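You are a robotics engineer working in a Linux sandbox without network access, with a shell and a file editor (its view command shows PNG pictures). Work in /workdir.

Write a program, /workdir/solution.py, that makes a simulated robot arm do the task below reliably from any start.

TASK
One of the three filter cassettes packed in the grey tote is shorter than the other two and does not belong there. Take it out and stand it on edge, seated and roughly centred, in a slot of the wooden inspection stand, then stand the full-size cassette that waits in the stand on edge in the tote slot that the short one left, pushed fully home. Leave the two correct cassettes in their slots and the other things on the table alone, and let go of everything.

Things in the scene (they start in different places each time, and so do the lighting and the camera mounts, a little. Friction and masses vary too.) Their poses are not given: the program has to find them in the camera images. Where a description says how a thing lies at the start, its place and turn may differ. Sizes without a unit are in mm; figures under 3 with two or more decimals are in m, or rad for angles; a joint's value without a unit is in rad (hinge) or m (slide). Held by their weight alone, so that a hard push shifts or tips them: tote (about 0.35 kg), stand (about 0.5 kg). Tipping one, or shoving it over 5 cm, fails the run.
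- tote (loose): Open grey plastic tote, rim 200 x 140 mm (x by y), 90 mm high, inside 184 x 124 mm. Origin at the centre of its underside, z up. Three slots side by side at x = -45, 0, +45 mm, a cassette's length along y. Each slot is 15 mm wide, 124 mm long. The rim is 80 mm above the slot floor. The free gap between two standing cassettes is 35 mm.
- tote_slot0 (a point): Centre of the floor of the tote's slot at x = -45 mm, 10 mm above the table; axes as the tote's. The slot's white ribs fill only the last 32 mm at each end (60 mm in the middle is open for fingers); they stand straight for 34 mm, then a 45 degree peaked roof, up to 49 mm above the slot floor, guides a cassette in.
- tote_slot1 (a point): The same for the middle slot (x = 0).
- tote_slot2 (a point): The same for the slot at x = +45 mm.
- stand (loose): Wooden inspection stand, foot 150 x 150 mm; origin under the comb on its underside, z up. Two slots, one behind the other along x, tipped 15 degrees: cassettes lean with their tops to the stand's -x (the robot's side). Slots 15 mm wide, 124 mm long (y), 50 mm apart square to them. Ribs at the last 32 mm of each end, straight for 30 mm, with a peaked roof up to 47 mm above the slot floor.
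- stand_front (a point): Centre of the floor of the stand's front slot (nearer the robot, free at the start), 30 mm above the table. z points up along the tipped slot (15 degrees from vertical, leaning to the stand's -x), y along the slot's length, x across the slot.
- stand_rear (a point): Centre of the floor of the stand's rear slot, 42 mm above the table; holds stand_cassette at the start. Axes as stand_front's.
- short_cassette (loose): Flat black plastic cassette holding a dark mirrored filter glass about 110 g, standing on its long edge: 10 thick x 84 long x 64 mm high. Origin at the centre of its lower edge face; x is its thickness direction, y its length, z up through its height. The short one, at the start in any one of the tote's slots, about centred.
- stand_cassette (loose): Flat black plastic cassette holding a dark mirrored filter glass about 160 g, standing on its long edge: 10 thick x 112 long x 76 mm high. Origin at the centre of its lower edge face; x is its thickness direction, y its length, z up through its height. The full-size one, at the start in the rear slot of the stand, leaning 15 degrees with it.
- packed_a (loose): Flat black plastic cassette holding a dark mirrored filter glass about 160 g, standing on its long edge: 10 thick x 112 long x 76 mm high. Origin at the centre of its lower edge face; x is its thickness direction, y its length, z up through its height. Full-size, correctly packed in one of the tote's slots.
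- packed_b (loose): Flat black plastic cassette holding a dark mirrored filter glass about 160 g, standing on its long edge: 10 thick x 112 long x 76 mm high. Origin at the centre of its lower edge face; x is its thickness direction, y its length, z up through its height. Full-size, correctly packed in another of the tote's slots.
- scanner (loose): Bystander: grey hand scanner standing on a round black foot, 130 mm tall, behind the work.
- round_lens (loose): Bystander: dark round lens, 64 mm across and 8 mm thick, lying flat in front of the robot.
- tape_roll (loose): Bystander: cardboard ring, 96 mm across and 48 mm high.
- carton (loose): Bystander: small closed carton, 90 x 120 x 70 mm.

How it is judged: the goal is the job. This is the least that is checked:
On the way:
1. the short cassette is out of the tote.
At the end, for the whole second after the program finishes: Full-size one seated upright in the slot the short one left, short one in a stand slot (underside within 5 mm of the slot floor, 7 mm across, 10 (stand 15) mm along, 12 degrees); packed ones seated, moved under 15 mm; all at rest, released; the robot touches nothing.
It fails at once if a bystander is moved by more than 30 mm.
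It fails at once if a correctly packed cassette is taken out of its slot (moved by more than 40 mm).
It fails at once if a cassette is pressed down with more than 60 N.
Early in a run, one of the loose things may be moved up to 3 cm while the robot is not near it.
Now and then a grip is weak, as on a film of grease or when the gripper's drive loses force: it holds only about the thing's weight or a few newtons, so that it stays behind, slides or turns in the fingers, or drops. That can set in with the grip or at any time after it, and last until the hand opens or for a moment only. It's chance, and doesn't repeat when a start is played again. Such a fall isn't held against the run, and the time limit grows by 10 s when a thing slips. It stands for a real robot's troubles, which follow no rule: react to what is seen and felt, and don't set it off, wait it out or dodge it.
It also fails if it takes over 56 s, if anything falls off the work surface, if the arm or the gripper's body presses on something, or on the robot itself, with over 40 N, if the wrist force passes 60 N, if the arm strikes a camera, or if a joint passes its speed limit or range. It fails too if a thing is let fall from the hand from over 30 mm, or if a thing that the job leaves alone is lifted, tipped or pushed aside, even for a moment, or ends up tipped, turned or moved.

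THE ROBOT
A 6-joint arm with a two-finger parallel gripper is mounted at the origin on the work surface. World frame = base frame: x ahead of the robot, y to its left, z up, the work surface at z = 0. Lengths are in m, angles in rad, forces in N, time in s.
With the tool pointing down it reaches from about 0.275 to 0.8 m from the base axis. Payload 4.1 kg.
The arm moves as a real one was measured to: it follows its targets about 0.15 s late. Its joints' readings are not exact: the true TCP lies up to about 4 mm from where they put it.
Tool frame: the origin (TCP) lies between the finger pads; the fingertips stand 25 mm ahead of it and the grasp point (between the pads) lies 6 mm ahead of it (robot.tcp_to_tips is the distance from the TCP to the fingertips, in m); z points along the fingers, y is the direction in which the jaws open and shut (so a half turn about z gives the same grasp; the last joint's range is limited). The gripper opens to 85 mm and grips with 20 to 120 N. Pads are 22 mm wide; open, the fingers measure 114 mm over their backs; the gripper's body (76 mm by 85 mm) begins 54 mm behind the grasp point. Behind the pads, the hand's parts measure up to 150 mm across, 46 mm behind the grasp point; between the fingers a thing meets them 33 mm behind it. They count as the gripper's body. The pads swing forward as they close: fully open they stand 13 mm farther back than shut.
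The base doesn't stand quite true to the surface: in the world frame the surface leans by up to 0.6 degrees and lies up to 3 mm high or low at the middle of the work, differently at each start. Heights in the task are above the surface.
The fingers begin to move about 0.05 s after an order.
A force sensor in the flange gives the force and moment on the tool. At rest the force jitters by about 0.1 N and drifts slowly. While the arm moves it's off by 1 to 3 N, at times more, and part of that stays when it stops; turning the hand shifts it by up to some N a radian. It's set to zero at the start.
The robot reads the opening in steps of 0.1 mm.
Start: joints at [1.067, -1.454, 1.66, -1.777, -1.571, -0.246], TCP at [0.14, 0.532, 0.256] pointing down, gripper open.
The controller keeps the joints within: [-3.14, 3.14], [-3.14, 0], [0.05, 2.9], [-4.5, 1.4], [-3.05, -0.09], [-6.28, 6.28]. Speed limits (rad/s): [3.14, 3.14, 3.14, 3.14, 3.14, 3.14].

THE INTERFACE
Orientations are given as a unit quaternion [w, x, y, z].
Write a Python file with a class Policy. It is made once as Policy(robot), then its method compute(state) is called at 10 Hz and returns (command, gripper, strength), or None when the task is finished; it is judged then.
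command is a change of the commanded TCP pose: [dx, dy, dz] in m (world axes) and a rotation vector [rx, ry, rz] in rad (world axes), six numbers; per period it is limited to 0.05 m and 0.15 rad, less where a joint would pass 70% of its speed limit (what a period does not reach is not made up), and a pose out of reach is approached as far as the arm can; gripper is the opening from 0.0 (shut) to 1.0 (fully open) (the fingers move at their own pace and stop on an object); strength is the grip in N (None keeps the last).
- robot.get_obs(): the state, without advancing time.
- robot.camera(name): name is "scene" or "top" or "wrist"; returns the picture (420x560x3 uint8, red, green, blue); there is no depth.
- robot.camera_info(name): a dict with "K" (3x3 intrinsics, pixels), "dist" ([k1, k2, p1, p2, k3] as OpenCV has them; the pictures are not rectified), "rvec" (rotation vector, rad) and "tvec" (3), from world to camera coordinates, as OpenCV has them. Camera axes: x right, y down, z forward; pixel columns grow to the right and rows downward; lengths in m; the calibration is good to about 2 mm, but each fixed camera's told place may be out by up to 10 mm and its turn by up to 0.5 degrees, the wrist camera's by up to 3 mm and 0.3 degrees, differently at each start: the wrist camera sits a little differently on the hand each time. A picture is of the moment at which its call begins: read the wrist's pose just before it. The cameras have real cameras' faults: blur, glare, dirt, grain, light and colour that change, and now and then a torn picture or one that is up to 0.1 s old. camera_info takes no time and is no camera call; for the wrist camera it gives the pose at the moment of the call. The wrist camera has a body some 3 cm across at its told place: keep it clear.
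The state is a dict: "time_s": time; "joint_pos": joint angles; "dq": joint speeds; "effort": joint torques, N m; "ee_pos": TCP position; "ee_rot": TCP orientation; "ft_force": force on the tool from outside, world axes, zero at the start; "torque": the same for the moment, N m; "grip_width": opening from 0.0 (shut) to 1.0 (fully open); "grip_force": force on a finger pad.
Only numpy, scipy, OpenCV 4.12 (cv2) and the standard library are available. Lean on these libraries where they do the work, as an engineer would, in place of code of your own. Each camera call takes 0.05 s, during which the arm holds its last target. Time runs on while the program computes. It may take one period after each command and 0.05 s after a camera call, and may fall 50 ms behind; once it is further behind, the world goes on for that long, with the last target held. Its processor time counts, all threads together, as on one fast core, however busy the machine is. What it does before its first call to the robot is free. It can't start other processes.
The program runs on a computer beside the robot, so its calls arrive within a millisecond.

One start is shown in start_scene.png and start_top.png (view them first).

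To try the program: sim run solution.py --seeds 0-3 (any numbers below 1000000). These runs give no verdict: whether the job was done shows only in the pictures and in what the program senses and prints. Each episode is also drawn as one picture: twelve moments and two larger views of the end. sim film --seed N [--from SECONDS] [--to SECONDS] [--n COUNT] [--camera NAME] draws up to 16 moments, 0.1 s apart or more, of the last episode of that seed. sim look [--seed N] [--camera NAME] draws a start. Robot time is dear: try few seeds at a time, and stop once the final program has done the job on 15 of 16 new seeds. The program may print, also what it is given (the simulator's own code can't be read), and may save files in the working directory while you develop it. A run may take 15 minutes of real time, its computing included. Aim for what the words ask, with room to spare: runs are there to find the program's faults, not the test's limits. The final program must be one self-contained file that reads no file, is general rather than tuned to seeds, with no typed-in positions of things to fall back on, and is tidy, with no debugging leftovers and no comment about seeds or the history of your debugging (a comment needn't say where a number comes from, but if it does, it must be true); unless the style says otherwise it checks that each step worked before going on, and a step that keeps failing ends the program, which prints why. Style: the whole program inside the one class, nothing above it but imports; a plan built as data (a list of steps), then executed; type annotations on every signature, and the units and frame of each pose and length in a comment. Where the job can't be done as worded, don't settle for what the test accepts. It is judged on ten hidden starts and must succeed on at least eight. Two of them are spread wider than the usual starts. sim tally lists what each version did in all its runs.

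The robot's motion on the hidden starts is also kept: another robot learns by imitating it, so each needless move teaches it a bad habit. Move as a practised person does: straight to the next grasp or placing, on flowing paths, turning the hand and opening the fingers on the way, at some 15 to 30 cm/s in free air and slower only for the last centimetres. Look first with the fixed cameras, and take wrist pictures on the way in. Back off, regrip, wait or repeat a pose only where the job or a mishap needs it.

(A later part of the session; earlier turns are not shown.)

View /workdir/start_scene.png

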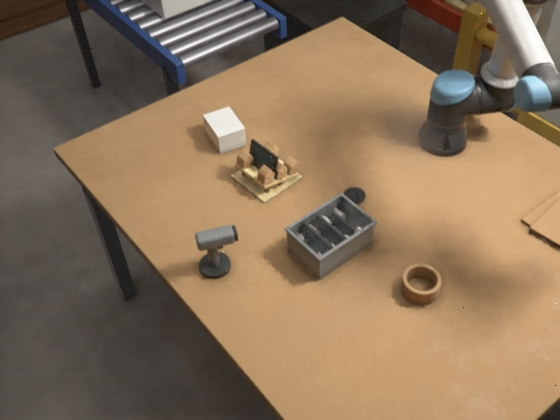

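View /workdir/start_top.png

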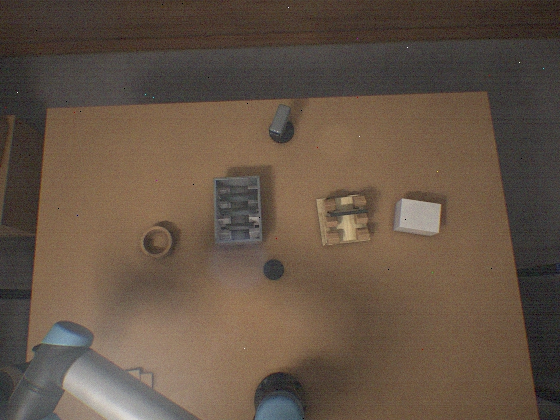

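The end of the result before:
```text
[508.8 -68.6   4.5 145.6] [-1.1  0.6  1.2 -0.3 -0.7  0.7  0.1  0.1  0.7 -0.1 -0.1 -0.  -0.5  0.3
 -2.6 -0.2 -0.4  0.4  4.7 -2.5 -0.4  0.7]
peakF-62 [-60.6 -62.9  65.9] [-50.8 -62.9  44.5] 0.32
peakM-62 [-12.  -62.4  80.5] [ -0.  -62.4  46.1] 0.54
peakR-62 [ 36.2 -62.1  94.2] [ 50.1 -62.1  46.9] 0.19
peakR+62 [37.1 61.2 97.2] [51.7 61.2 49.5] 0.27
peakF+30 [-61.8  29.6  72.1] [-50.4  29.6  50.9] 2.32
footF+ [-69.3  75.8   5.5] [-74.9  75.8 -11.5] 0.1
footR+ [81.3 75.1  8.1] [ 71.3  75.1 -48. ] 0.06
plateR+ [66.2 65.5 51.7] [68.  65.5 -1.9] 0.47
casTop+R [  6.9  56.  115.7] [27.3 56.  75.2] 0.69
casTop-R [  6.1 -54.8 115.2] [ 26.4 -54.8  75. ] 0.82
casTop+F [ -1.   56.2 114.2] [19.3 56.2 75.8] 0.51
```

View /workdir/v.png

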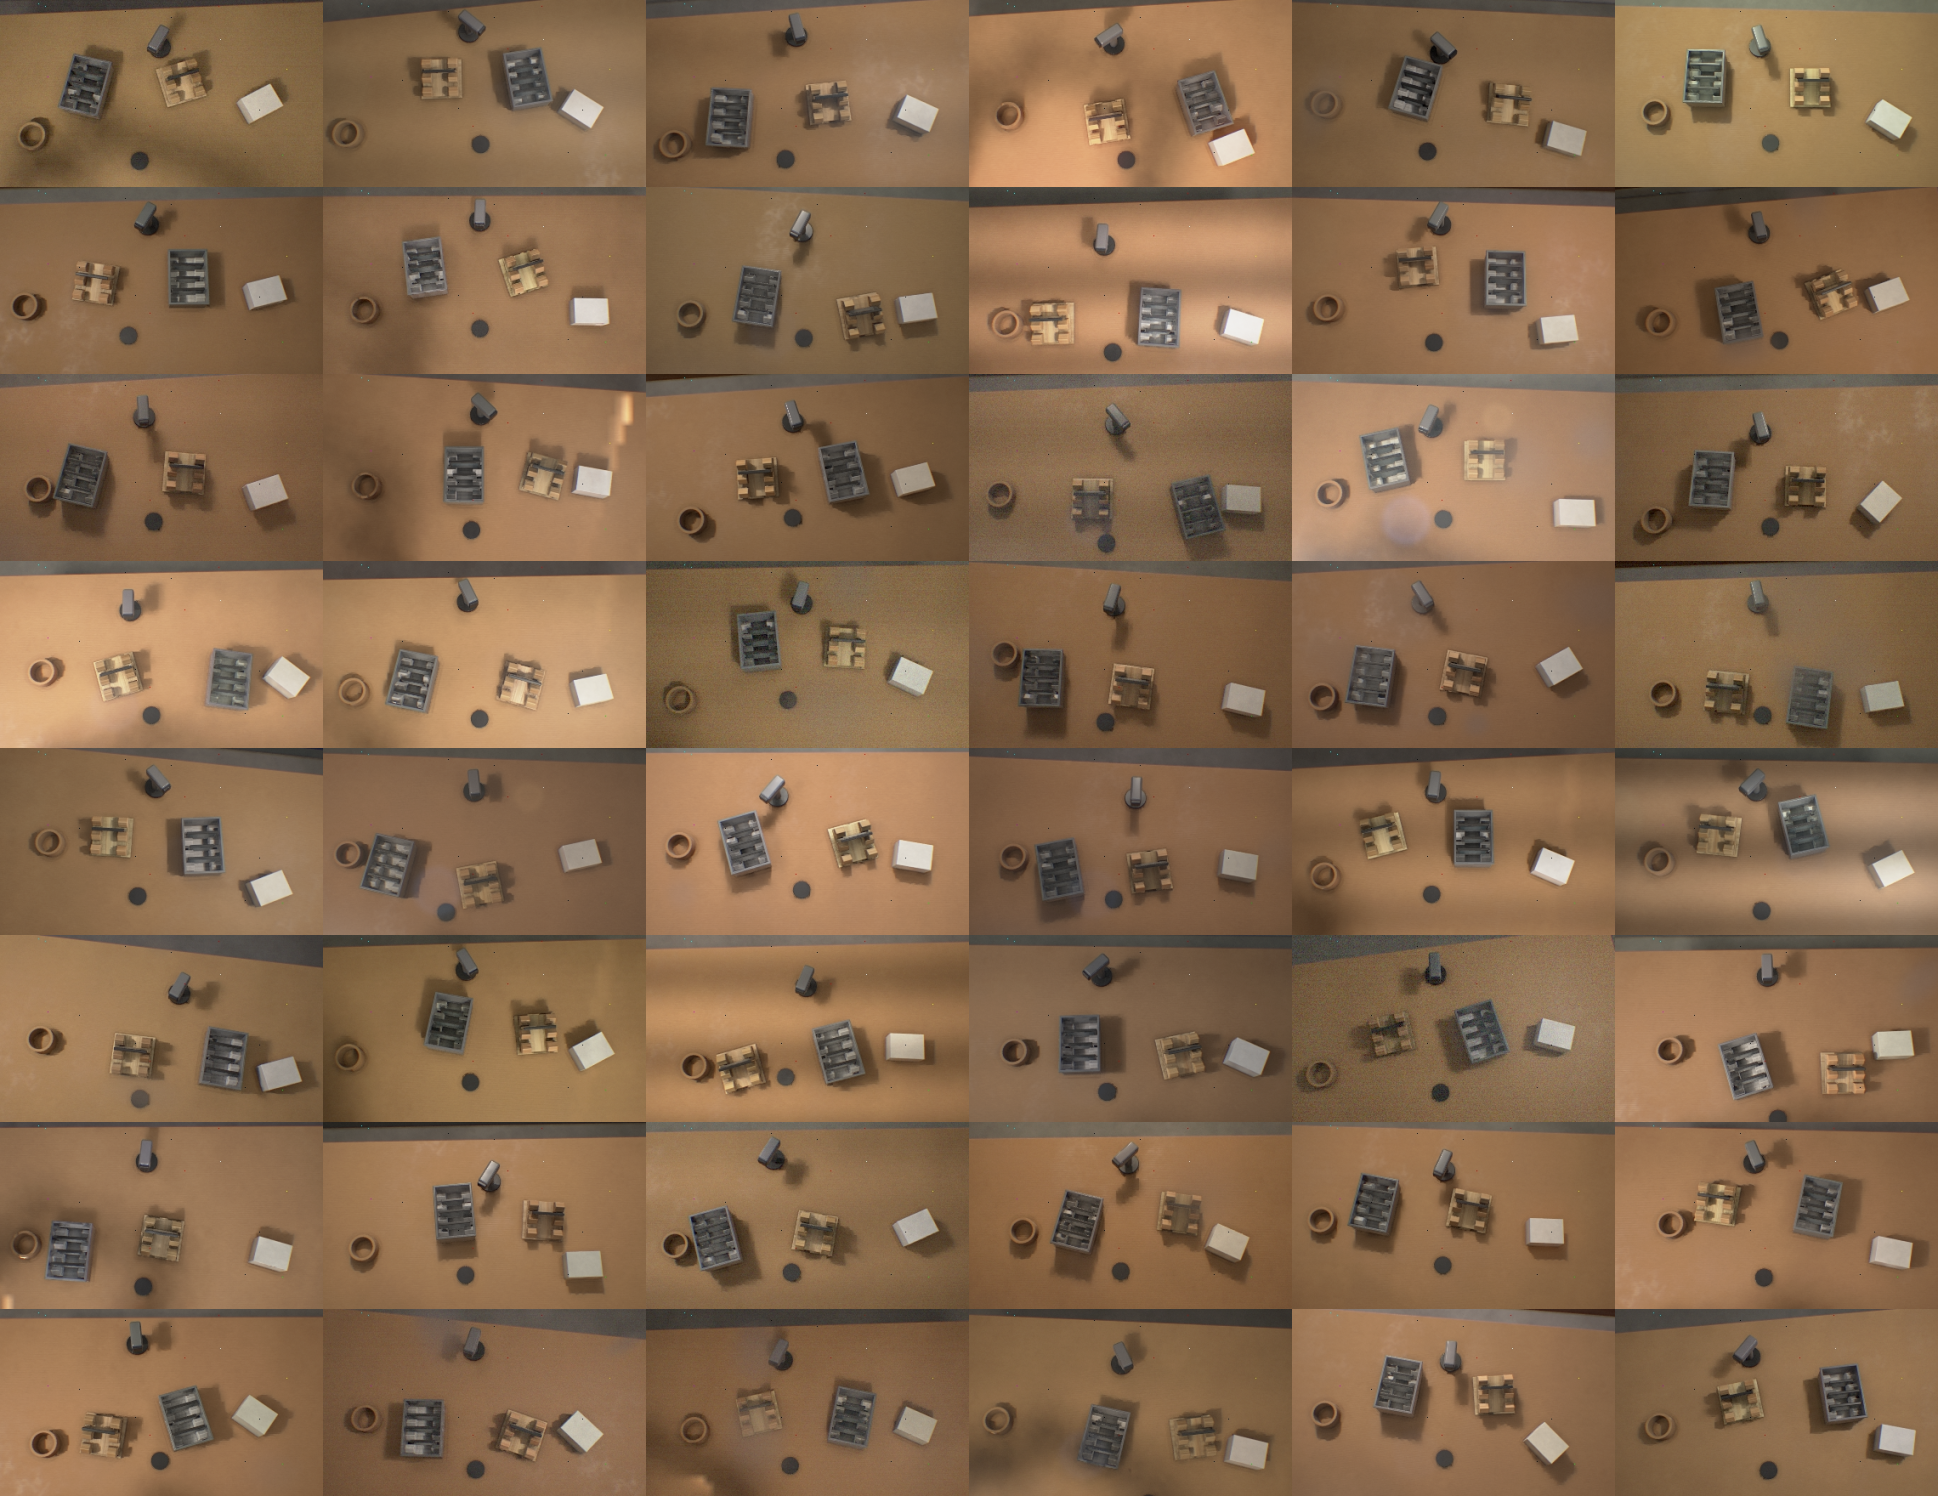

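```bash
cd /workdir; cat > vis.py <<'E'
import cv2, numpy as np
from types import SimpleNamespace as NS
from scipy.spatial import ConvexHull
from scipy.spatial.transform import Rotation
class V:
    SHORT=(.084,.064); FULL=(.112,.076)
    def __init__(s):
        s.comb=s.pose((0,0,.036),(0,-np.radians(15),0))
        s.tote_slots=[s.pose((x,0,.010)) for x in (-.045,0,.045)]
        s.stand_slots=[s.comb@s.pose((x,0,0)) for x in (-.025,.025)]
        s.short=s.box((-.005,.005),(-.042,.042),(0,.064),.005)
        s.full=s.box((-.005,.005),(-.056,.056),(0,.076),.005)
        parts=[]
        for k in (-1,1):
            parts+=[s.box((k*.092,k*.1),(-.07,.07),(.084,.09)),s.box((-.1,.1),(k*.062,k*.07),(.084,.09))]
            parts+=[s.box((k*.092,k*.096),(-.066,.066),(0,.084),None),s.box((-.096,.096),(k*.062,k*.066),(0,.084),None)]
            parts+=[s.rib(x,k,.015,.01,.034) for x in (-.0675,-.0225,.0225,.0675)]
        s.tote=s.join(parts)
        comb=[s.box((-.0675,.0675),(-.066,.066),(-.008,0))]+[s.rib(x,k,.0175,0,.03) for x in (-.05,0,.05) for k in (-1,1)]
        s.stand=s.join([s.moved(s.join(comb),s.comb),s.box((-.069,.081),(-.075,.075),(0,.008))])
    @staticmethod
    def pose(p=(0,0,0),r=(0,0,0)):
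        T=np.eye(4);T[:3,:3]=cv2.Rodrigues(np.array(r,float))[0];T[:3,3]=p;return T
    @staticmethod
    def prism(outline,ys,step):
        ring=np.array([[(x,y,z) for x,z in outline] for y in ys])
        edges=list(zip(*ring))+[e for r in ring for e in zip(r,np.roll(r,1,0))]
        pts=[np.empty((0,3))];dirs=[np.empty((0,3))]
        for a,b in edges if step else []:
            n=max(1,round(np.linalg.norm(b-a)/step))
            pts.append(a+np.outer((np.arange(n)+.5)/n,b-a));dirs.append(np.tile((b-a)/n,(n,1)))
        pl=np.unique(ConvexHull(ring.reshape(-1,3)).equations.round(6),axis=0)
        return NS(pts=np.vstack(pts),dirs=np.vstack(dirs),planes=np.resize(pl,(1,7,4)))
    def box(s,xs,ys,zs,step=.012):
        return s.prism([(xs[0],zs[0]),(xs[1],zs[0]),(xs[1],zs[1]),(xs[0],zs[1])],ys,step)
    def rib(s,x,k,h,z,t):
        return s.prism([(x-h,z),(x+h,z),(x+h,z+t),(x,z+t+h),(x-h,z+t)],(k*.03,k*.062),.016)
    @staticmethod
    def join(ms): return NS(**{k:np.concatenate([getattr(m,k) for m in ms]) for k in ('pts','dirs','planes')})
    @staticmethod
    def moved(m,T): return NS(pts=m.pts@T[:3,:3].T+T[:3,3],dirs=m.dirs@T[:3,:3].T,planes=m.planes@np.linalg.inv(T))
    def hand(s,w):
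        return s.join([s.box((-.014,.014),(k*(w/2-.001),k*(w/2+.017)),(-.03,.028),None) for k in (-1,1)]+[s.box((-.04,.018),(-.08,.08),(-.1,-.026),None)])
    def view(s,info,img,hidden=None):
        if np.any(info['dist']): img=cv2.undistort(img,info['K'],info['dist'])
        T=s.pose(info['tvec'],info['rvec'])
        img=img.astype(np.float32);img/=img[:240:4,::4].mean()+1e-3
        return NS(img=img,P=info['K']@T[:3],eye=np.linalg.inv(T)[:3,3],hidden=[hidden] if hidden else [],fields={})
    @staticmethod
    def project(v,p):
        h=p@v.P[:,:3].T+v.P[:,3];return h[...,:2]/np.maximum(h[...,2:],1e-3)
    def visible(s,v,m,others=()):
        pl=np.concatenate([o.planes for o in (m,*others,*v.hidden)]).transpose(1,0,2).astype(np.float32)
        d0=pl[...,:3]@m.pts.T.astype(np.float32)+pl[...,3:]+np.float32(1e-4)
        d1=pl[...,:3]@v.eye[:,None].astype(np.float32)+pl[...,3:]
        rate=d0-d1;t=d0/np.where(rate==0,1e-9,rate)
        enter=np.where(rate>=0,t,0).max(0);leave=np.where(rate<0,t,1).min(0)
        ok=~(np.maximum(enter,0)<leave).any(0)
        uv=s.project(v,m.pts);tan=s.project(v,m.pts+m.dirs/2)-s.project(v,m.pts-m.dirs/2)
        ok&=(uv>5).all(1)&(uv<np.array(v.img.shape[1::-1])-6).all(1)&(np.linalg.norm(tan,axis=1)>.8)
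        return m.pts[ok],uv[ok],tan[ok]
    @staticmethod
    def field(v,blur):
        if blur not in v.fields:
            f=cv2.transform(cv2.log(cv2.GaussianBlur(v.img,(0,0),.7)+.1),np.array([[.33,.33,.33],[1,0,-1],[-.6,1.2,-.6]]))
            gx,gy=cv2.Sobel(f,-1,1,0,scale=1/8),cv2.Sobel(f,-1,0,1,scale=1/8)
            xx,xy,yy=(cv2.GaussianBlur(cv2.transform(g,np.ones((1,3))),(0,0),blur) for g in (gx*gx,gx*gy,gy*gy))
            e=xx+yy;e+=3*np.median(e[::8,::8])+5e-4
            v.fields[blur]=cv2.merge([(xx-yy)/e,2*xy/e])
        return v.fields[blur]
    def scores(s,v,m,shifts,blur,others=()):
        pts,uv,tan=s.visible(v,m,others)
        if len(pts)<4: return np.zeros(len(shifts))
        n=tan[:,1]-1j*tan[:,0];w=n*n/abs(n)/abs(n).sum()
        h=(pts@v.P[:,:3].T+v.P[:,3]).T.astype(np.float32)[:,None]+(shifts@v.P[:,:3].T).T.astype(np.float32)[...,None]
        f=cv2.remap(s.field(v,blur),h[0]/h[2],h[1]/h[2],cv2.INTER_NEAREST)
        return f.reshape(len(shifts),-1)@w.astype(np.complex64).view(np.float32)
    def search(s,v,m,T,shifts,turns,blur,others=()):
        Ts=[T@s.pose(r=(0,0,a)) for a in turns]
        sc=np.array([s.scores(v,s.moved(m,t),shifts,blur,others) for t in Ts])
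        i,j=np.unravel_index(sc.argmax(),sc.shape);s.sc=sc
        return s.pose(shifts[j])@Ts[i],float(sc[i,j])
    @staticmethod
    def grid(rx,ry,step):
        ax=[np.arange(-round(r/step),round(r/step)+1)*step for r in (rx,ry)]
        return np.stack(np.meshgrid(*ax,[0.]),-1).reshape(-1,3)
    def edges(s,v,uv,tan,reach):
        L=np.linalg.norm(tan,axis=1);n=np.c_[tan[:,1],-tan[:,0]]/L[:,None]
        off=np.arange(-reach-2,reach+3)
        at=(uv[:,None,None]+tan[:,None,None]*np.linspace(-.36,.36,4)[:,None,None]+n[:,None,None]*off[:,None]).astype(np.float32)
        prof=cv2.remap(v.img,at.reshape(len(uv),-1,2),None,cv2.INTER_LINEAR,borderMode=cv2.BORDER_REPLICATE).reshape(len(uv),4,-1,3).mean(1)
        g=np.linalg.norm(prof[:,2:]-prof[:,:-2],axis=2)
        a,b,c=g[:,:-2],g[:,1:-1],g[:,2:]
        con=b/(prof[:,2:-2].mean(2)+.12)
        st=np.where((b>a)&(b>=c),con**2/(con**2+.25**2),0)
        return n,off[2:-2]+np.clip(.5*(c-a)/np.maximum(2*b-a-c,1e-6),-.5,.5),st
    def fit(s,v,m,T,sigma,others=(),spreads=(4,2.5,1.5,1),prior=None):
        prior=T if prior is None else prior
        sup=0.
        for sp in spreads:
            pts,uv,tan=s.visible(v,s.moved(m,T),others)
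            if len(pts)<4: return T,0.
            n,off,st=s.edges(v,uv,tan,int(2.5*sp+1))
            L=np.linalg.norm(tan,axis=1)/10
            depth=pts@v.P[2,:3]+v.P[2,3]
            g=((n@v.P[:2,:3]-(n*uv).sum(1)[:,None]*v.P[2,:3])/depth[:,None])@T[:3,:3]
            J=np.c_[g,np.cross((pts-T[:3,3])@T[:3,:3],g)]
            D=np.linalg.inv(T)@prior;x0=np.r_[D[:3,3],cv2.Rodrigues(D[:3,:3])[0].ravel()]
            W=1/np.square(sigma);x=np.zeros(6)
            for _ in range(4):
                k=st*np.exp(-.5*((off-(J@x)[:,None])/sp)**2);tot=k.sum(1)+1e-9
                w=L*k.max(1)/(tot+.3)/sp**2
                x=np.linalg.solve((J.T*w)@J+np.diag(W),(J.T*w)@((k*off).sum(1)/tot)+W*x0)
            T=T@s.pose(x[:3],x[3:]);sup=float(k.max(1)@L/L.sum())
        return T,sup
    def grey(s,v,pts):
        im=cv2.GaussianBlur(v.img,(0,0),1)+.02;warm=np.log(im[...,0]/im[...,2])
        w=cv2.remap(warm,s.project(v,pts).astype(np.float32)[None],None,cv2.INTER_NEAREST)[0]
        return 1-w/np.median(w)
    def draw(s,v,ms,z=2):
        im=cv2.resize((255*np.clip(v.img/2,0,1)**.6).astype('uint8'),None,fx=z,fy=z,interpolation=cv2.INTER_CUBIC)[...,::-1].copy()
        for m,c in zip(ms,[(0,255,0),(255,255,0),(0,255,255),(255,0,255),(0,0,255)]*2):
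            _,uv,t=s.visible(v,m,ms)
            for a,b in zip(uv-t*.25,uv+t*.25): cv2.line(im,tuple((((a+.5)*z-.5)*16).astype(int)),tuple((((b+.5)*z-.5)*16).astype(int)),c,1,cv2.LINE_AA,4)
        return im
def f6(T): return np.r_[T[:3,3]*1e3,Rotation.from_matrix(T[:3,:3]).as_euler('xyz',degrees=True)].round(1)
def tile(I,n,fn='v.png'):
    I=list(I)+[I[0]*0]*(-len(I)%n);cv2.imwrite(fn,np.vstack([np.hstack(I[k:k+n]) for k in range(0,len(I),n)]))
np.set_printoptions(suppress=True,linewidth=200,precision=2)
E
cat > t1.py <<'E'
from vis import *
import pickle,time
cv2.setNumThreads(1)
s=V();I=[]
for seed in (0,1):
    o,_=pickle.load(open(f'd/p1_{seed}.pkl','rb'))
    G=[((.497,.233,-16),(.511,-.064,4)),((.602,-.095,13),(.622,.277,-4))][seed]
    for k,(nm,st,info,img) in enumerate(o):
        E=s.pose(st['ee_pos'],Rotation.from_quat(st['ee_rot'],scalar_first=True).as_rotvec())
        t=time.process_time()
        v=s.view(info,img,s.moved(s.hand(.03),E));g=G[nm=='stand']
        cas=[s.moved(s.full,t) for t in (s.tote_slots if nm=='tote' else s.stand_slots[1:])]
        m=s.join([getattr(s,nm)]+cas)
        T,sc=s.search(v,m,s.pose((g[0],g[1],0),(0,0,np.radians(g[2]))),s.grid(.04,.04,.004),np.radians([-8,-4,0,4,8]),2.5)
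        t1=time.process_time()
        T2,sup=s.fit(v,getattr(s,nm),T,[.01,.01,.005,.004,.004,.1],[s.moved(c,T) for c in cas])
        print(nm,f6(T),round(sc,2),f6(T2),round(sup,2),round(t1-t,3),round(time.process_time()-t1,3))
        if k in (2,4,9,11) : I.append(s.draw(v,[s.moved(getattr(s,nm),T2)]+[s.moved(c,T2) for c in cas])[40:560,240:880])
tile(I,3)
E
OPENBLAS_NUM_THREADS=1 python3 t1.py
```

View /workdir/v.png

```text
tote [497. 233.   0.   0.   0. -16.] 0.57 [495.4 234.1   6.6   0.2  -0.  -16.3] 0.55 0.034 0.007
tote [497. 233.   0.   0.   0. -16.] 0.49 [496.  233.8   6.6   0.3   0.  -16.3] 0.56 0.026 0.006
tote [497. 237.   0.   0.   0. -16.] 0.42 [495.8 234.2   6.5   0.2   0.2 -16.5] 0.48 0.032 0.008
tote [497. 233.   0.   0.   0. -16.] 0.51 [495.6 234.1   6.6   0.1   0.  -16.5] 0.6 0.027 0.006
tote [497. 237.   0.   0.   0. -16.] 0.44 [495.5 234.4   5.6   0.1   0.1 -16.5] 0.47 0.031 0.007
tote [497. 237.   0.   0.   0. -16.] 0.46 [495.8 234.1   6.5   0.2   0.1 -16.6] 0.48 0.031 0.007
stand [507. -68.   0.   0.   0.   8.] 0.52 [508.8 -68.2   4.8   0.1   0.1   8.1] 0.47 0.021 0.005
stand [507. -68.   0.   0.   0.   8.] 0.53 [508.7 -68.3   3.9   0.1   0.    8.2] 0.44 0.02 0.005
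stand [507. -68.   0.   0.   0.   8.] 0.53 [508.7 -67.8   4.2  -0.1   0.3   8.3] 0.43 0.021 0.005
stand [511. -68.   0.   0.   0.   8.] 0.5 [509.  -68.2   3.9  -0.   -0.1   8.1] 0.49 0.02 0.005
stand [511. -68.   0.   0.   0.   8.] 0.55 [508.  -68.9   5.4  -0.1  -0.1   7.9] 0.45 0.022 0.005
stand [507. -68.   0.   0.   0.   8.] 0.61 [508.3 -67.9   3.5   0.    0.4   8.1] 0.52 0.021 0.005
tote [ 618. -107.    0.    0.    0.   17.] 0.54 [ 615.5 -108.2    2.     0.1    0.1   15.6] 0.61 0.028 0.006
tote [ 618. -107.    0.    0.    0.   17.] 0.48 [ 616.  -108.5    1.5    0.1    0.    15.8] 0.62 0.026 0.005
tote [ 614. -107.    0.    0.    0.   17.] 0.5 [ 615.6 -108.2    1.7    0.1   -0.    15.5] 0.58 0.032 0.007
tote [ 618. -107.    0.    0.    0.   17.] 0.51 [ 616.1 -108.5    1.1   -0.     0.    15.7] 0.65 0.025 0.005
tote [ 618. -107.    0.    0.    0.   17.] 0.5 [ 615.9 -108.8    0.3   -0.2    0.2   15.6] 0.59 0.029 0.006
tote [ 614. -111.    0.    0.    0.   17.] 0.54 [ 615.6 -108.     2.5    0.1    0.1   15.5] 0.63 0.032 0.007
stand [630. 265.   0.   0.   0.   0.] 0.58 [628.9 264.5  -0.   -0.    0.3  -2.8] 0.65 0.02 0.005
stand [626. 265.   0.   0.   0.  -4.] 0.55 [629.2 264.4   1.   -0.    0.2  -2.9] 0.66 0.019 0.005
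stand [630. 265.   0.   0.   0.  -4.] 0.55 [629.2 264.6   2.2   0.1   0.3  -3.1] 0.66 0.02 0.005
stand [630. 265.   0.   0.   0.  -4.] 0.51 [629.3 264.4   0.8  -0.1   0.3  -3. ] 0.62 0.019 0.004
stand [626. 265.   0.   0.   0.  -4.] 0.5 [628.9 264.8   0.8  -0.1   0.1  -2.7] 0.51 0.02 0.005
stand [630. 265.   0.   0.   0.  -4.] 0.6 [628.7 264.8   1.2   0.    0.7  -3.2] 0.59 0.02 0.005
```

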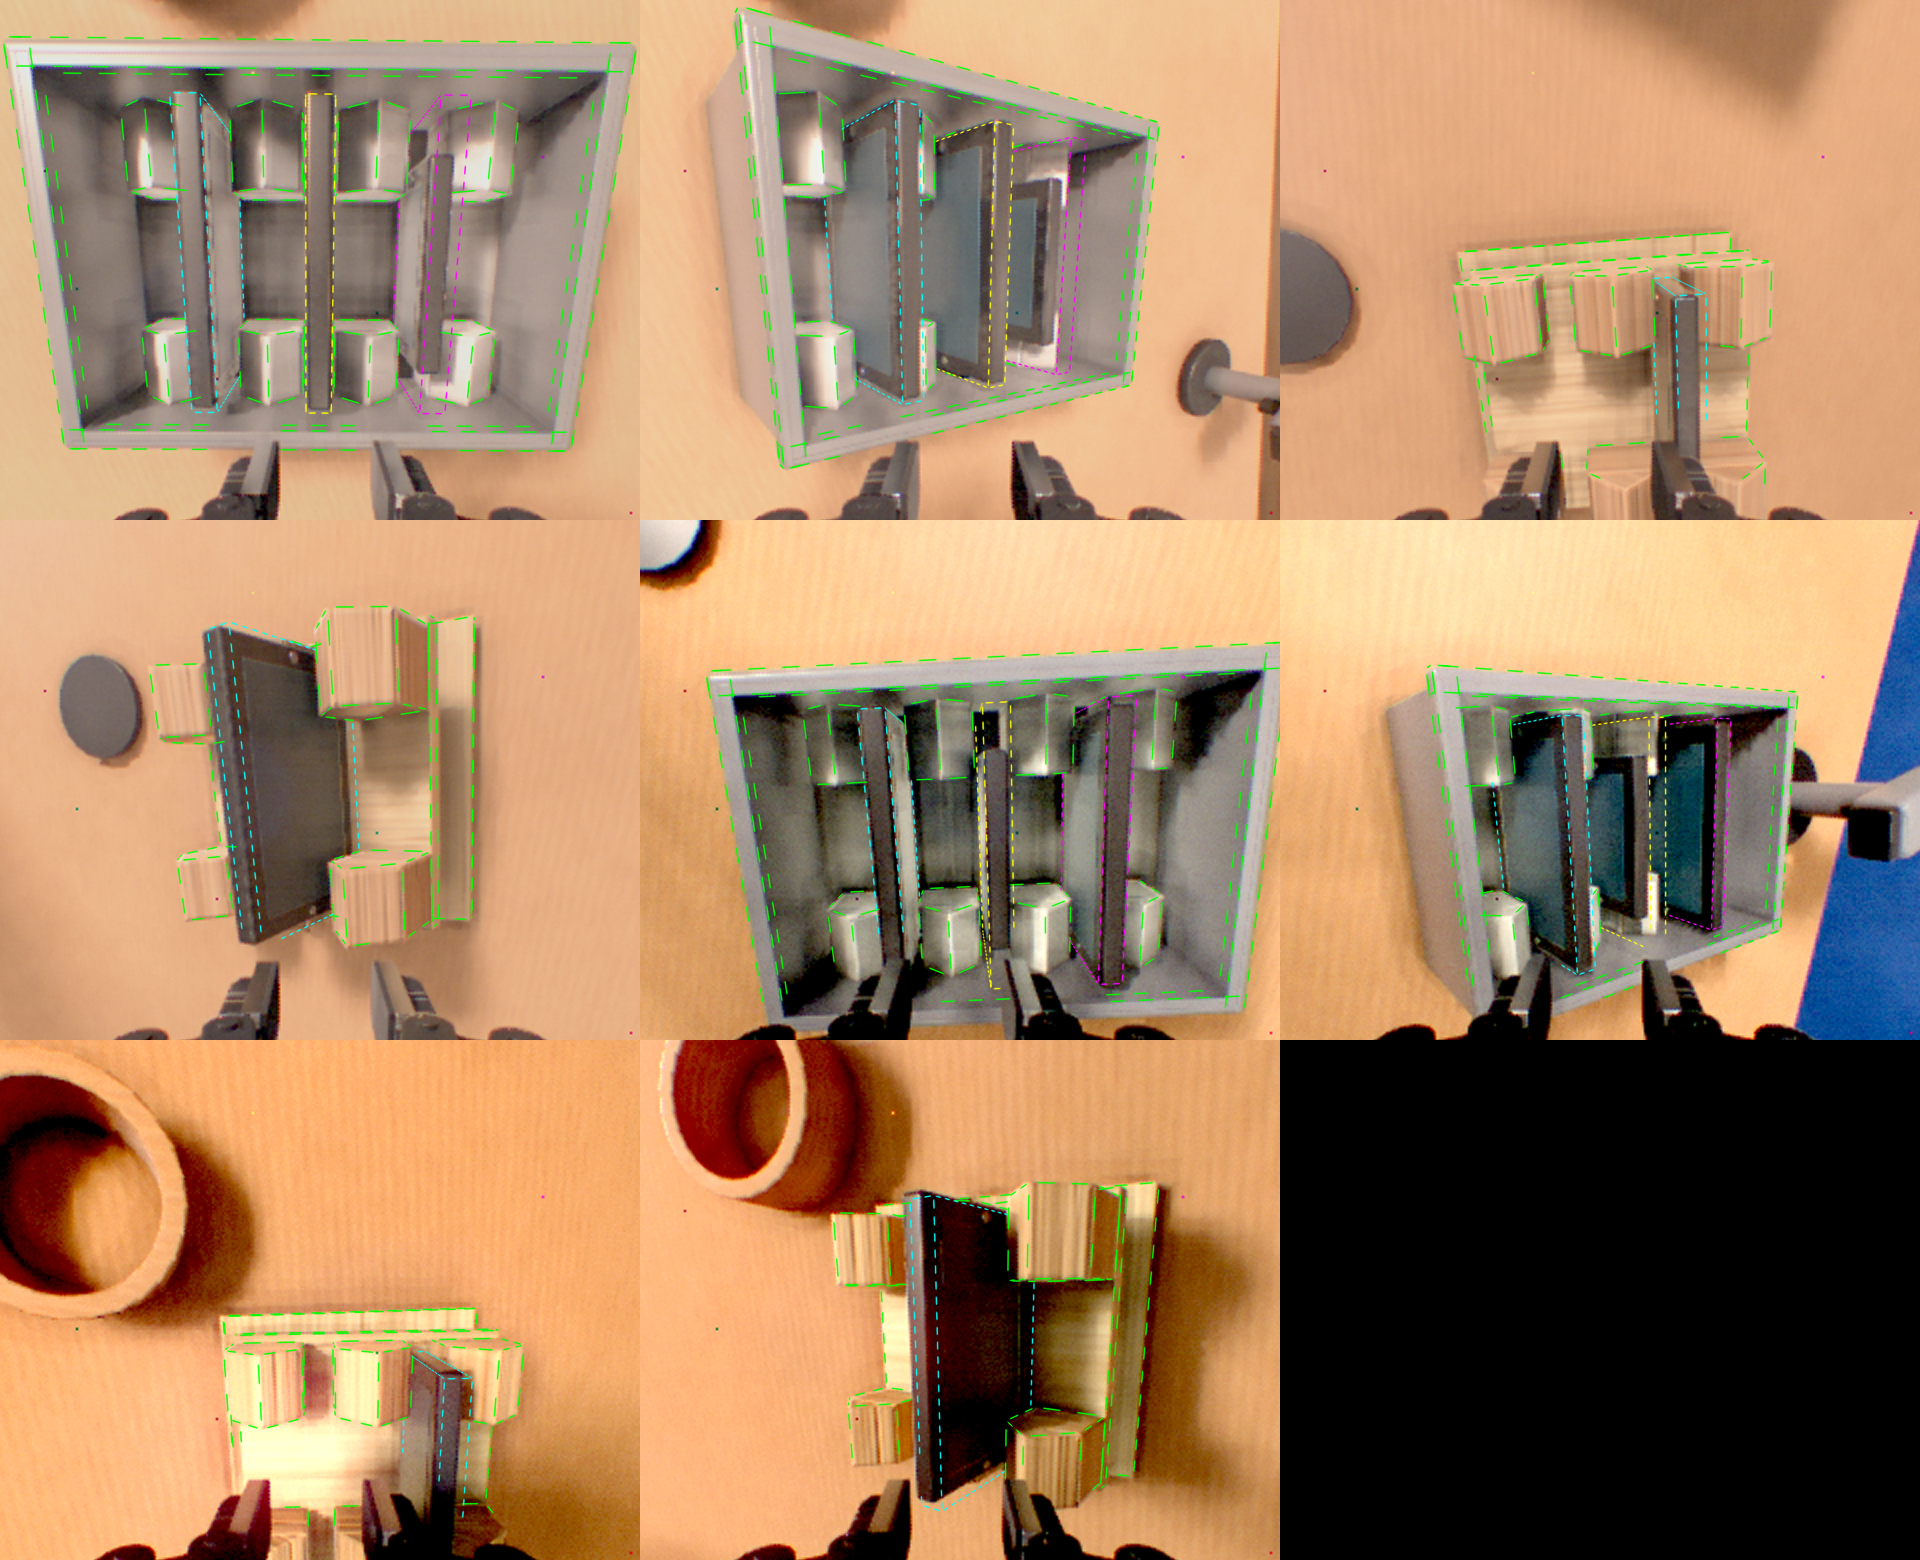

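```bash
cd /workdir; python3 - <<'E'
t=open('vis.py').read()
t=t.replace("(-.07,.07),(.084,.09))","(-.07,.07),(.084,.09),None)").replace("(k*.062,k*.07),(.084,.09))","(k*.062,k*.07),(.084,.09),None)")
t=t.replace("        s.tote=s.join(parts)","""        for x,y in ((.1,.07),(.092,.062)):
            b=s.box((-x,x),(-y,y),(0,.09));top=b.pts[:,2]>.0899;parts.append(NS(pts=b.pts[top],dirs=b.dirs[top],planes=b.planes[:0]))
        s.tote=s.join(parts)""")
open('vis.py','w').write(t)
E
cat > t2.py <<'E'
from vis import *
import pickle,time,glob
cv2.setNumThreads(1)
s=V();I=[]
info=pickle.load(open(sorted(glob.glob('d/p0*'))[1],'rb'))['top'][0]
for seed in range(100,148):
    t=time.process_time()
    v=s.view(info,cv2.imread(f'looks/top_{seed}.png')[...,::-1].copy())
    c=s.pose((.55,0,0));G=s.grid(.22,.45,.005)
    g=s.grey(v,G+[.55,0,.07]).reshape(-1,89)
    ok=(cv2.blur(g,(19,19))>.45).ravel()
    T,sc=s.search(v,s.tote,c,G[ok],np.radians(np.arange(-60,61,5)),1.2)
    far=np.linalg.norm(G[ok]+c[:3,3]-T[:3,3],axis=1)>.02;a=s.sc[:,far].max();n1=ok.sum()
    m=s.join([s.stand,s.moved(s.full,s.stand_slots[1]@s.pose((-.0025,0,0)))])
    ok=(cv2.dilate(g,np.ones((9,9)))>.3).ravel()&(np.linalg.norm(G+c[:3,3]-T[:3,3],axis=1)>.14)
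    S,sc2=s.search(v,m,c,G[ok],np.radians(np.arange(-60,61,5)),1.2)
    far=np.linalg.norm(G[ok]+c[:3,3]-S[:3,3],axis=1)>.02
    print(seed,f6(T)[[0,1,5]],'%.2f %.2f'%(sc,a),f6(S)[[0,1,5]],'%.2f %.2f'%(sc2,s.sc[:,far].max()),n1,ok.sum(),round(time.process_time()-t,2))
I=[]
for seed in (0,1):
    o,_=pickle.load(open(f'd/p1_{seed}.pkl','rb'))
    for k,(nm,st,info,img) in enumerate(o):
        E=s.pose(st['ee_pos'],Rotation.from_quat(st['ee_rot'],scalar_first=True).as_rotvec())
        v=s.view(info,img);w=st['grip_width']*.085
        pads=s.join([s.box((-.011,.011),(k*w/2,k*(w/2+.007)),(-.013,.0245),.005) for k in (-1,1)])
        T,sup=s.fit(v,pads,E,[.003,.003,.003,1e-5,1e-5,1e-5])
        print(seed,k,f6(np.linalg.inv(E)@T)[:3],round(sup,2))
        if k in (4,8):I.append(s.draw(v,[s.moved(pads,T)],5)[1100:1700,1000:1800])
tile(I,2)
E
OPENBLAS_NUM_THREADS=1 python3 t2.py
```

View /workdir/v.png

```text
100 [620. 220. -10.] 0.35 0.25 [ 650. -130.   15.] 0.39 0.32 1350 2227 0.4
101 [ 655. -205.   10.] 0.46 0.31 [660. 110.   5.] 0.51 0.31 2045 1752 0.4
102 [505. 220.  -5.] 0.44 0.35 [ 570. -135.    5.] 0.42 0.36 1542 2807 0.47
103 [ 565. -315.   20.] 0.40 0.28 [495.  35.  10.] 0.53 0.28 1130 1684 0.32
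104 [610.  85. -15.] 0.43 0.30 [ 565. -260.    0.] 0.34 0.31 1308 1936 0.36
105 [650. 205.   0.] 0.51 0.32 [ 630. -180.    0.] 0.57 0.27 1284 2260 0.39
106 [ 605. -145.    0.] 0.47 0.35 [595. 195. -10.] 0.39 0.29 1178 2013 0.36
107 [640. 160.  10.] 0.45 0.34 [ 640. -200.   20.] 0.43 0.35 1352 1728 0.34
108 [535. 120.  -5.] 0.52 0.36 [ 475. -250.   10.] 0.42 0.29 1322 1899 0.35
109 [ 465. -155.   -5.] 0.47 0.32 [440. 230.   5.] 0.42 0.27 1613 2118 0.39
110 [ 600. -235.    0.] 0.50 0.36 [655.  85.   5.] 0.49 0.25 1574 1795 0.35
111 [475.  75.  10.] 0.48 0.35 [ 555. -260.   20.] 0.40 0.31 985 1672 0.29
112 [560. 230. -10.] 0.39 0.24 [ 585. -140.   -5.] 0.47 0.26 1154 1979 0.34
113 [565.  20.   0.] 0.51 0.36 [ 575. -275.  -15.] 0.42 0.37 1335 2447 0.4
114 [ 580. -175.   10.] 0.43 0.30 [560. 135.   5.] 0.54 0.29 1044 1990 0.33
115 [ 455. -285.   15.] 0.28 0.19 [485.  85.   0.] 0.31 0.21 1696 2685 0.46
116 [620. 195.  15.] 0.39 0.30 [ 635. -170.    0.] 0.51 0.27 1499 4163 0.61
117 [545. 175.  -5.] 0.43 0.27 [ 535. -160.    0.] 0.42 0.28 1206 2073 0.35
118 [ 510. -290.  -10.] 0.42 0.31 [520. 105.  15.] 0.51 0.32 1059 1938 0.33
119 [495. 195. -10.] 0.48 0.34 [ 490. -190.  -15.] 0.47 0.28 1314 2315 0.38
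120 [645. 125.   5.] 0.39 0.27 [ 635. -195.    0.] 0.32 0.25 1453 2185 0.38
121 [500. 255.   0.] 0.41 0.25 [485. -60.  -5.] 0.52 0.29 1089 1880 0.32
122 [510. 235.  -5.] 0.52 0.31 [535. -95. -10.] 0.52 0.37 1312 1933 0.34
123 [ 445. -170.  -10.] 0.35 0.23 [460. 130.  -5.] 0.37 0.24 1243 1953 0.32
124 [ 580. -195.    5.] 0.44 0.30 [620. 135.   0.] 0.47 0.27 1660 2022 0.38
125 [505. 280. -10.] 0.39 0.24 [440. -40.  10.] 0.44 0.29 1569 2300 0.41
126 [585. 170.  20.] 0.52 0.38 [ 605. -220.   20.] 0.46 0.37 1444 2677 0.44
127 [490. 195.  10.] 0.48 0.30 [ 495. -125.   10.] 0.53 0.35 1461 2012 0.38
128 [ 605. -120.    0.] 0.55 0.39 [625. 210.  15.] 0.51 0.33 1418 2546 0.43
129 [ 655. -145.   15.] 0.45 0.30 [625. 160.  -5.] 0.48 0.32 1682 1799 0.36
130 [ 490. -270.  -10.] 0.47 0.34 [500.  50.  -5.] 0.51 0.32 1240 1936 0.34
131 [615.  75. -10.] 0.50 0.35 [ 585. -245.    5.] 0.44 0.39 1167 1698 0.31
132 [ 515. -160.   15.] 0.46 0.34 [450. 190.  20.] 0.45 0.32 1153 2367 0.38
133 [540. 125.   0.] 0.47 0.39 [ 505. -240.   10.] 0.40 0.24 1400 1731 0.34
134 [ 580. -150.   20.] 0.32 0.20 [580. 175.  15.] 0.26 0.21 1839 2266 0.42
135 [460.  55.  20.] 0.48 0.36 [ 440. -295.    0.] 0.46 0.21 1112 1182 0.26
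136 [460. 265.  -5.] 0.46 0.33 [520. -55. -10.] 0.53 0.42 1366 2010 0.37
137 [605.  55.   5.] 0.50 0.36 [ 590. -270.    0.] 0.46 0.29 1315 2103 0.36
138 [505. 270.  20.] 0.42 0.28 [540. -85. -10.] 0.49 0.32 1226 1987 0.34
139 [570. 135. -15.] 0.47 0.28 [ 620. -240.   -5.] 0.37 0.32 1017 2013 0.33
140 [635. 230. -10.] 0.45 0.29 [ 625. -110.  -10.] 0.52 0.33 1119 1985 0.34
141 [ 630. -200.  -10.] 0.48 0.43 [645. 170.  -5.] 0.44 0.29 1133 1773 0.32
142 [ 540. -135.   20.] 0.45 0.36 [480. 160.  -5.] 0.44 0.39 1269 2165 0.38
143 [495. 165.   0.] 0.39 0.26 [ 485. -190.  -20.] 0.49 0.33 1317 2068 0.37
144 [ 540. -205.  -10.] 0.46 0.34 [560. 125.  15.] 0.30 0.27 1239 2154 0.37
145 [470.  35. -10.] 0.48 0.36 [ 480. -285.    5.] 0.36 0.18 1303 1594 0.32
146 [655. 145. -10.] 0.50 0.35 [ 635. -205.    5.] 0.48 0.31 1274 2284 0.38
147 [ 630. -290.   10.] 0.39 0.27 [605.  85.  15.] 0.49 0.31 1148 1870 0.33
0 0 [-2.4  0.8 -1.2] 0.62
0 1 [-2.6  0.8 -1. ] 0.56
0 2 [-2.3  0.8 -1.2] 0.61
0 3 [-2.6  0.8 -0.7] 0.52
0 4 [-3.   0.8 -0.6] 0.61
0 5 [-2.5  0.8 -1.2] 0.61
0 6 [-2.9  0.8 -0.8] 0.62
0 7 [-3.   0.8 -0.7] 0.57
0 8 [-2.9  0.8 -0.7] 0.62
0 9 [-3.2  0.9 -0.5] 0.56
0 10 [-2.8  0.8 -0.9] 0.64
0 11 [-2.7  0.8 -1. ] 0.61
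1 0 [-4.5  0.7  2.5] 0.43
1 1 [-4.6  0.9  2.1] 0.51
1 2 [-0.1 -1.3 -3. ] 0.43
1 3 [-5.3  1.   3.6] 0.41
1 4 [-2.7 -2.2  0.4] 0.51
1 5 [-2.6 -1.2 -0.5] 0.37
1 6 [-2.6 -2.2  0.1] 0.6
1 7 [-2.9 -2.4  0.5] 0.55
1 8 [-2.6 -2.2  0.1] 0.57
1 9 [-2.8 -2.2  0. ] 0.61
1 10 [-3.1 -2.3  0.4] 0.51
1 11 [-2.8 -2.2 -0. ] 0.57
```

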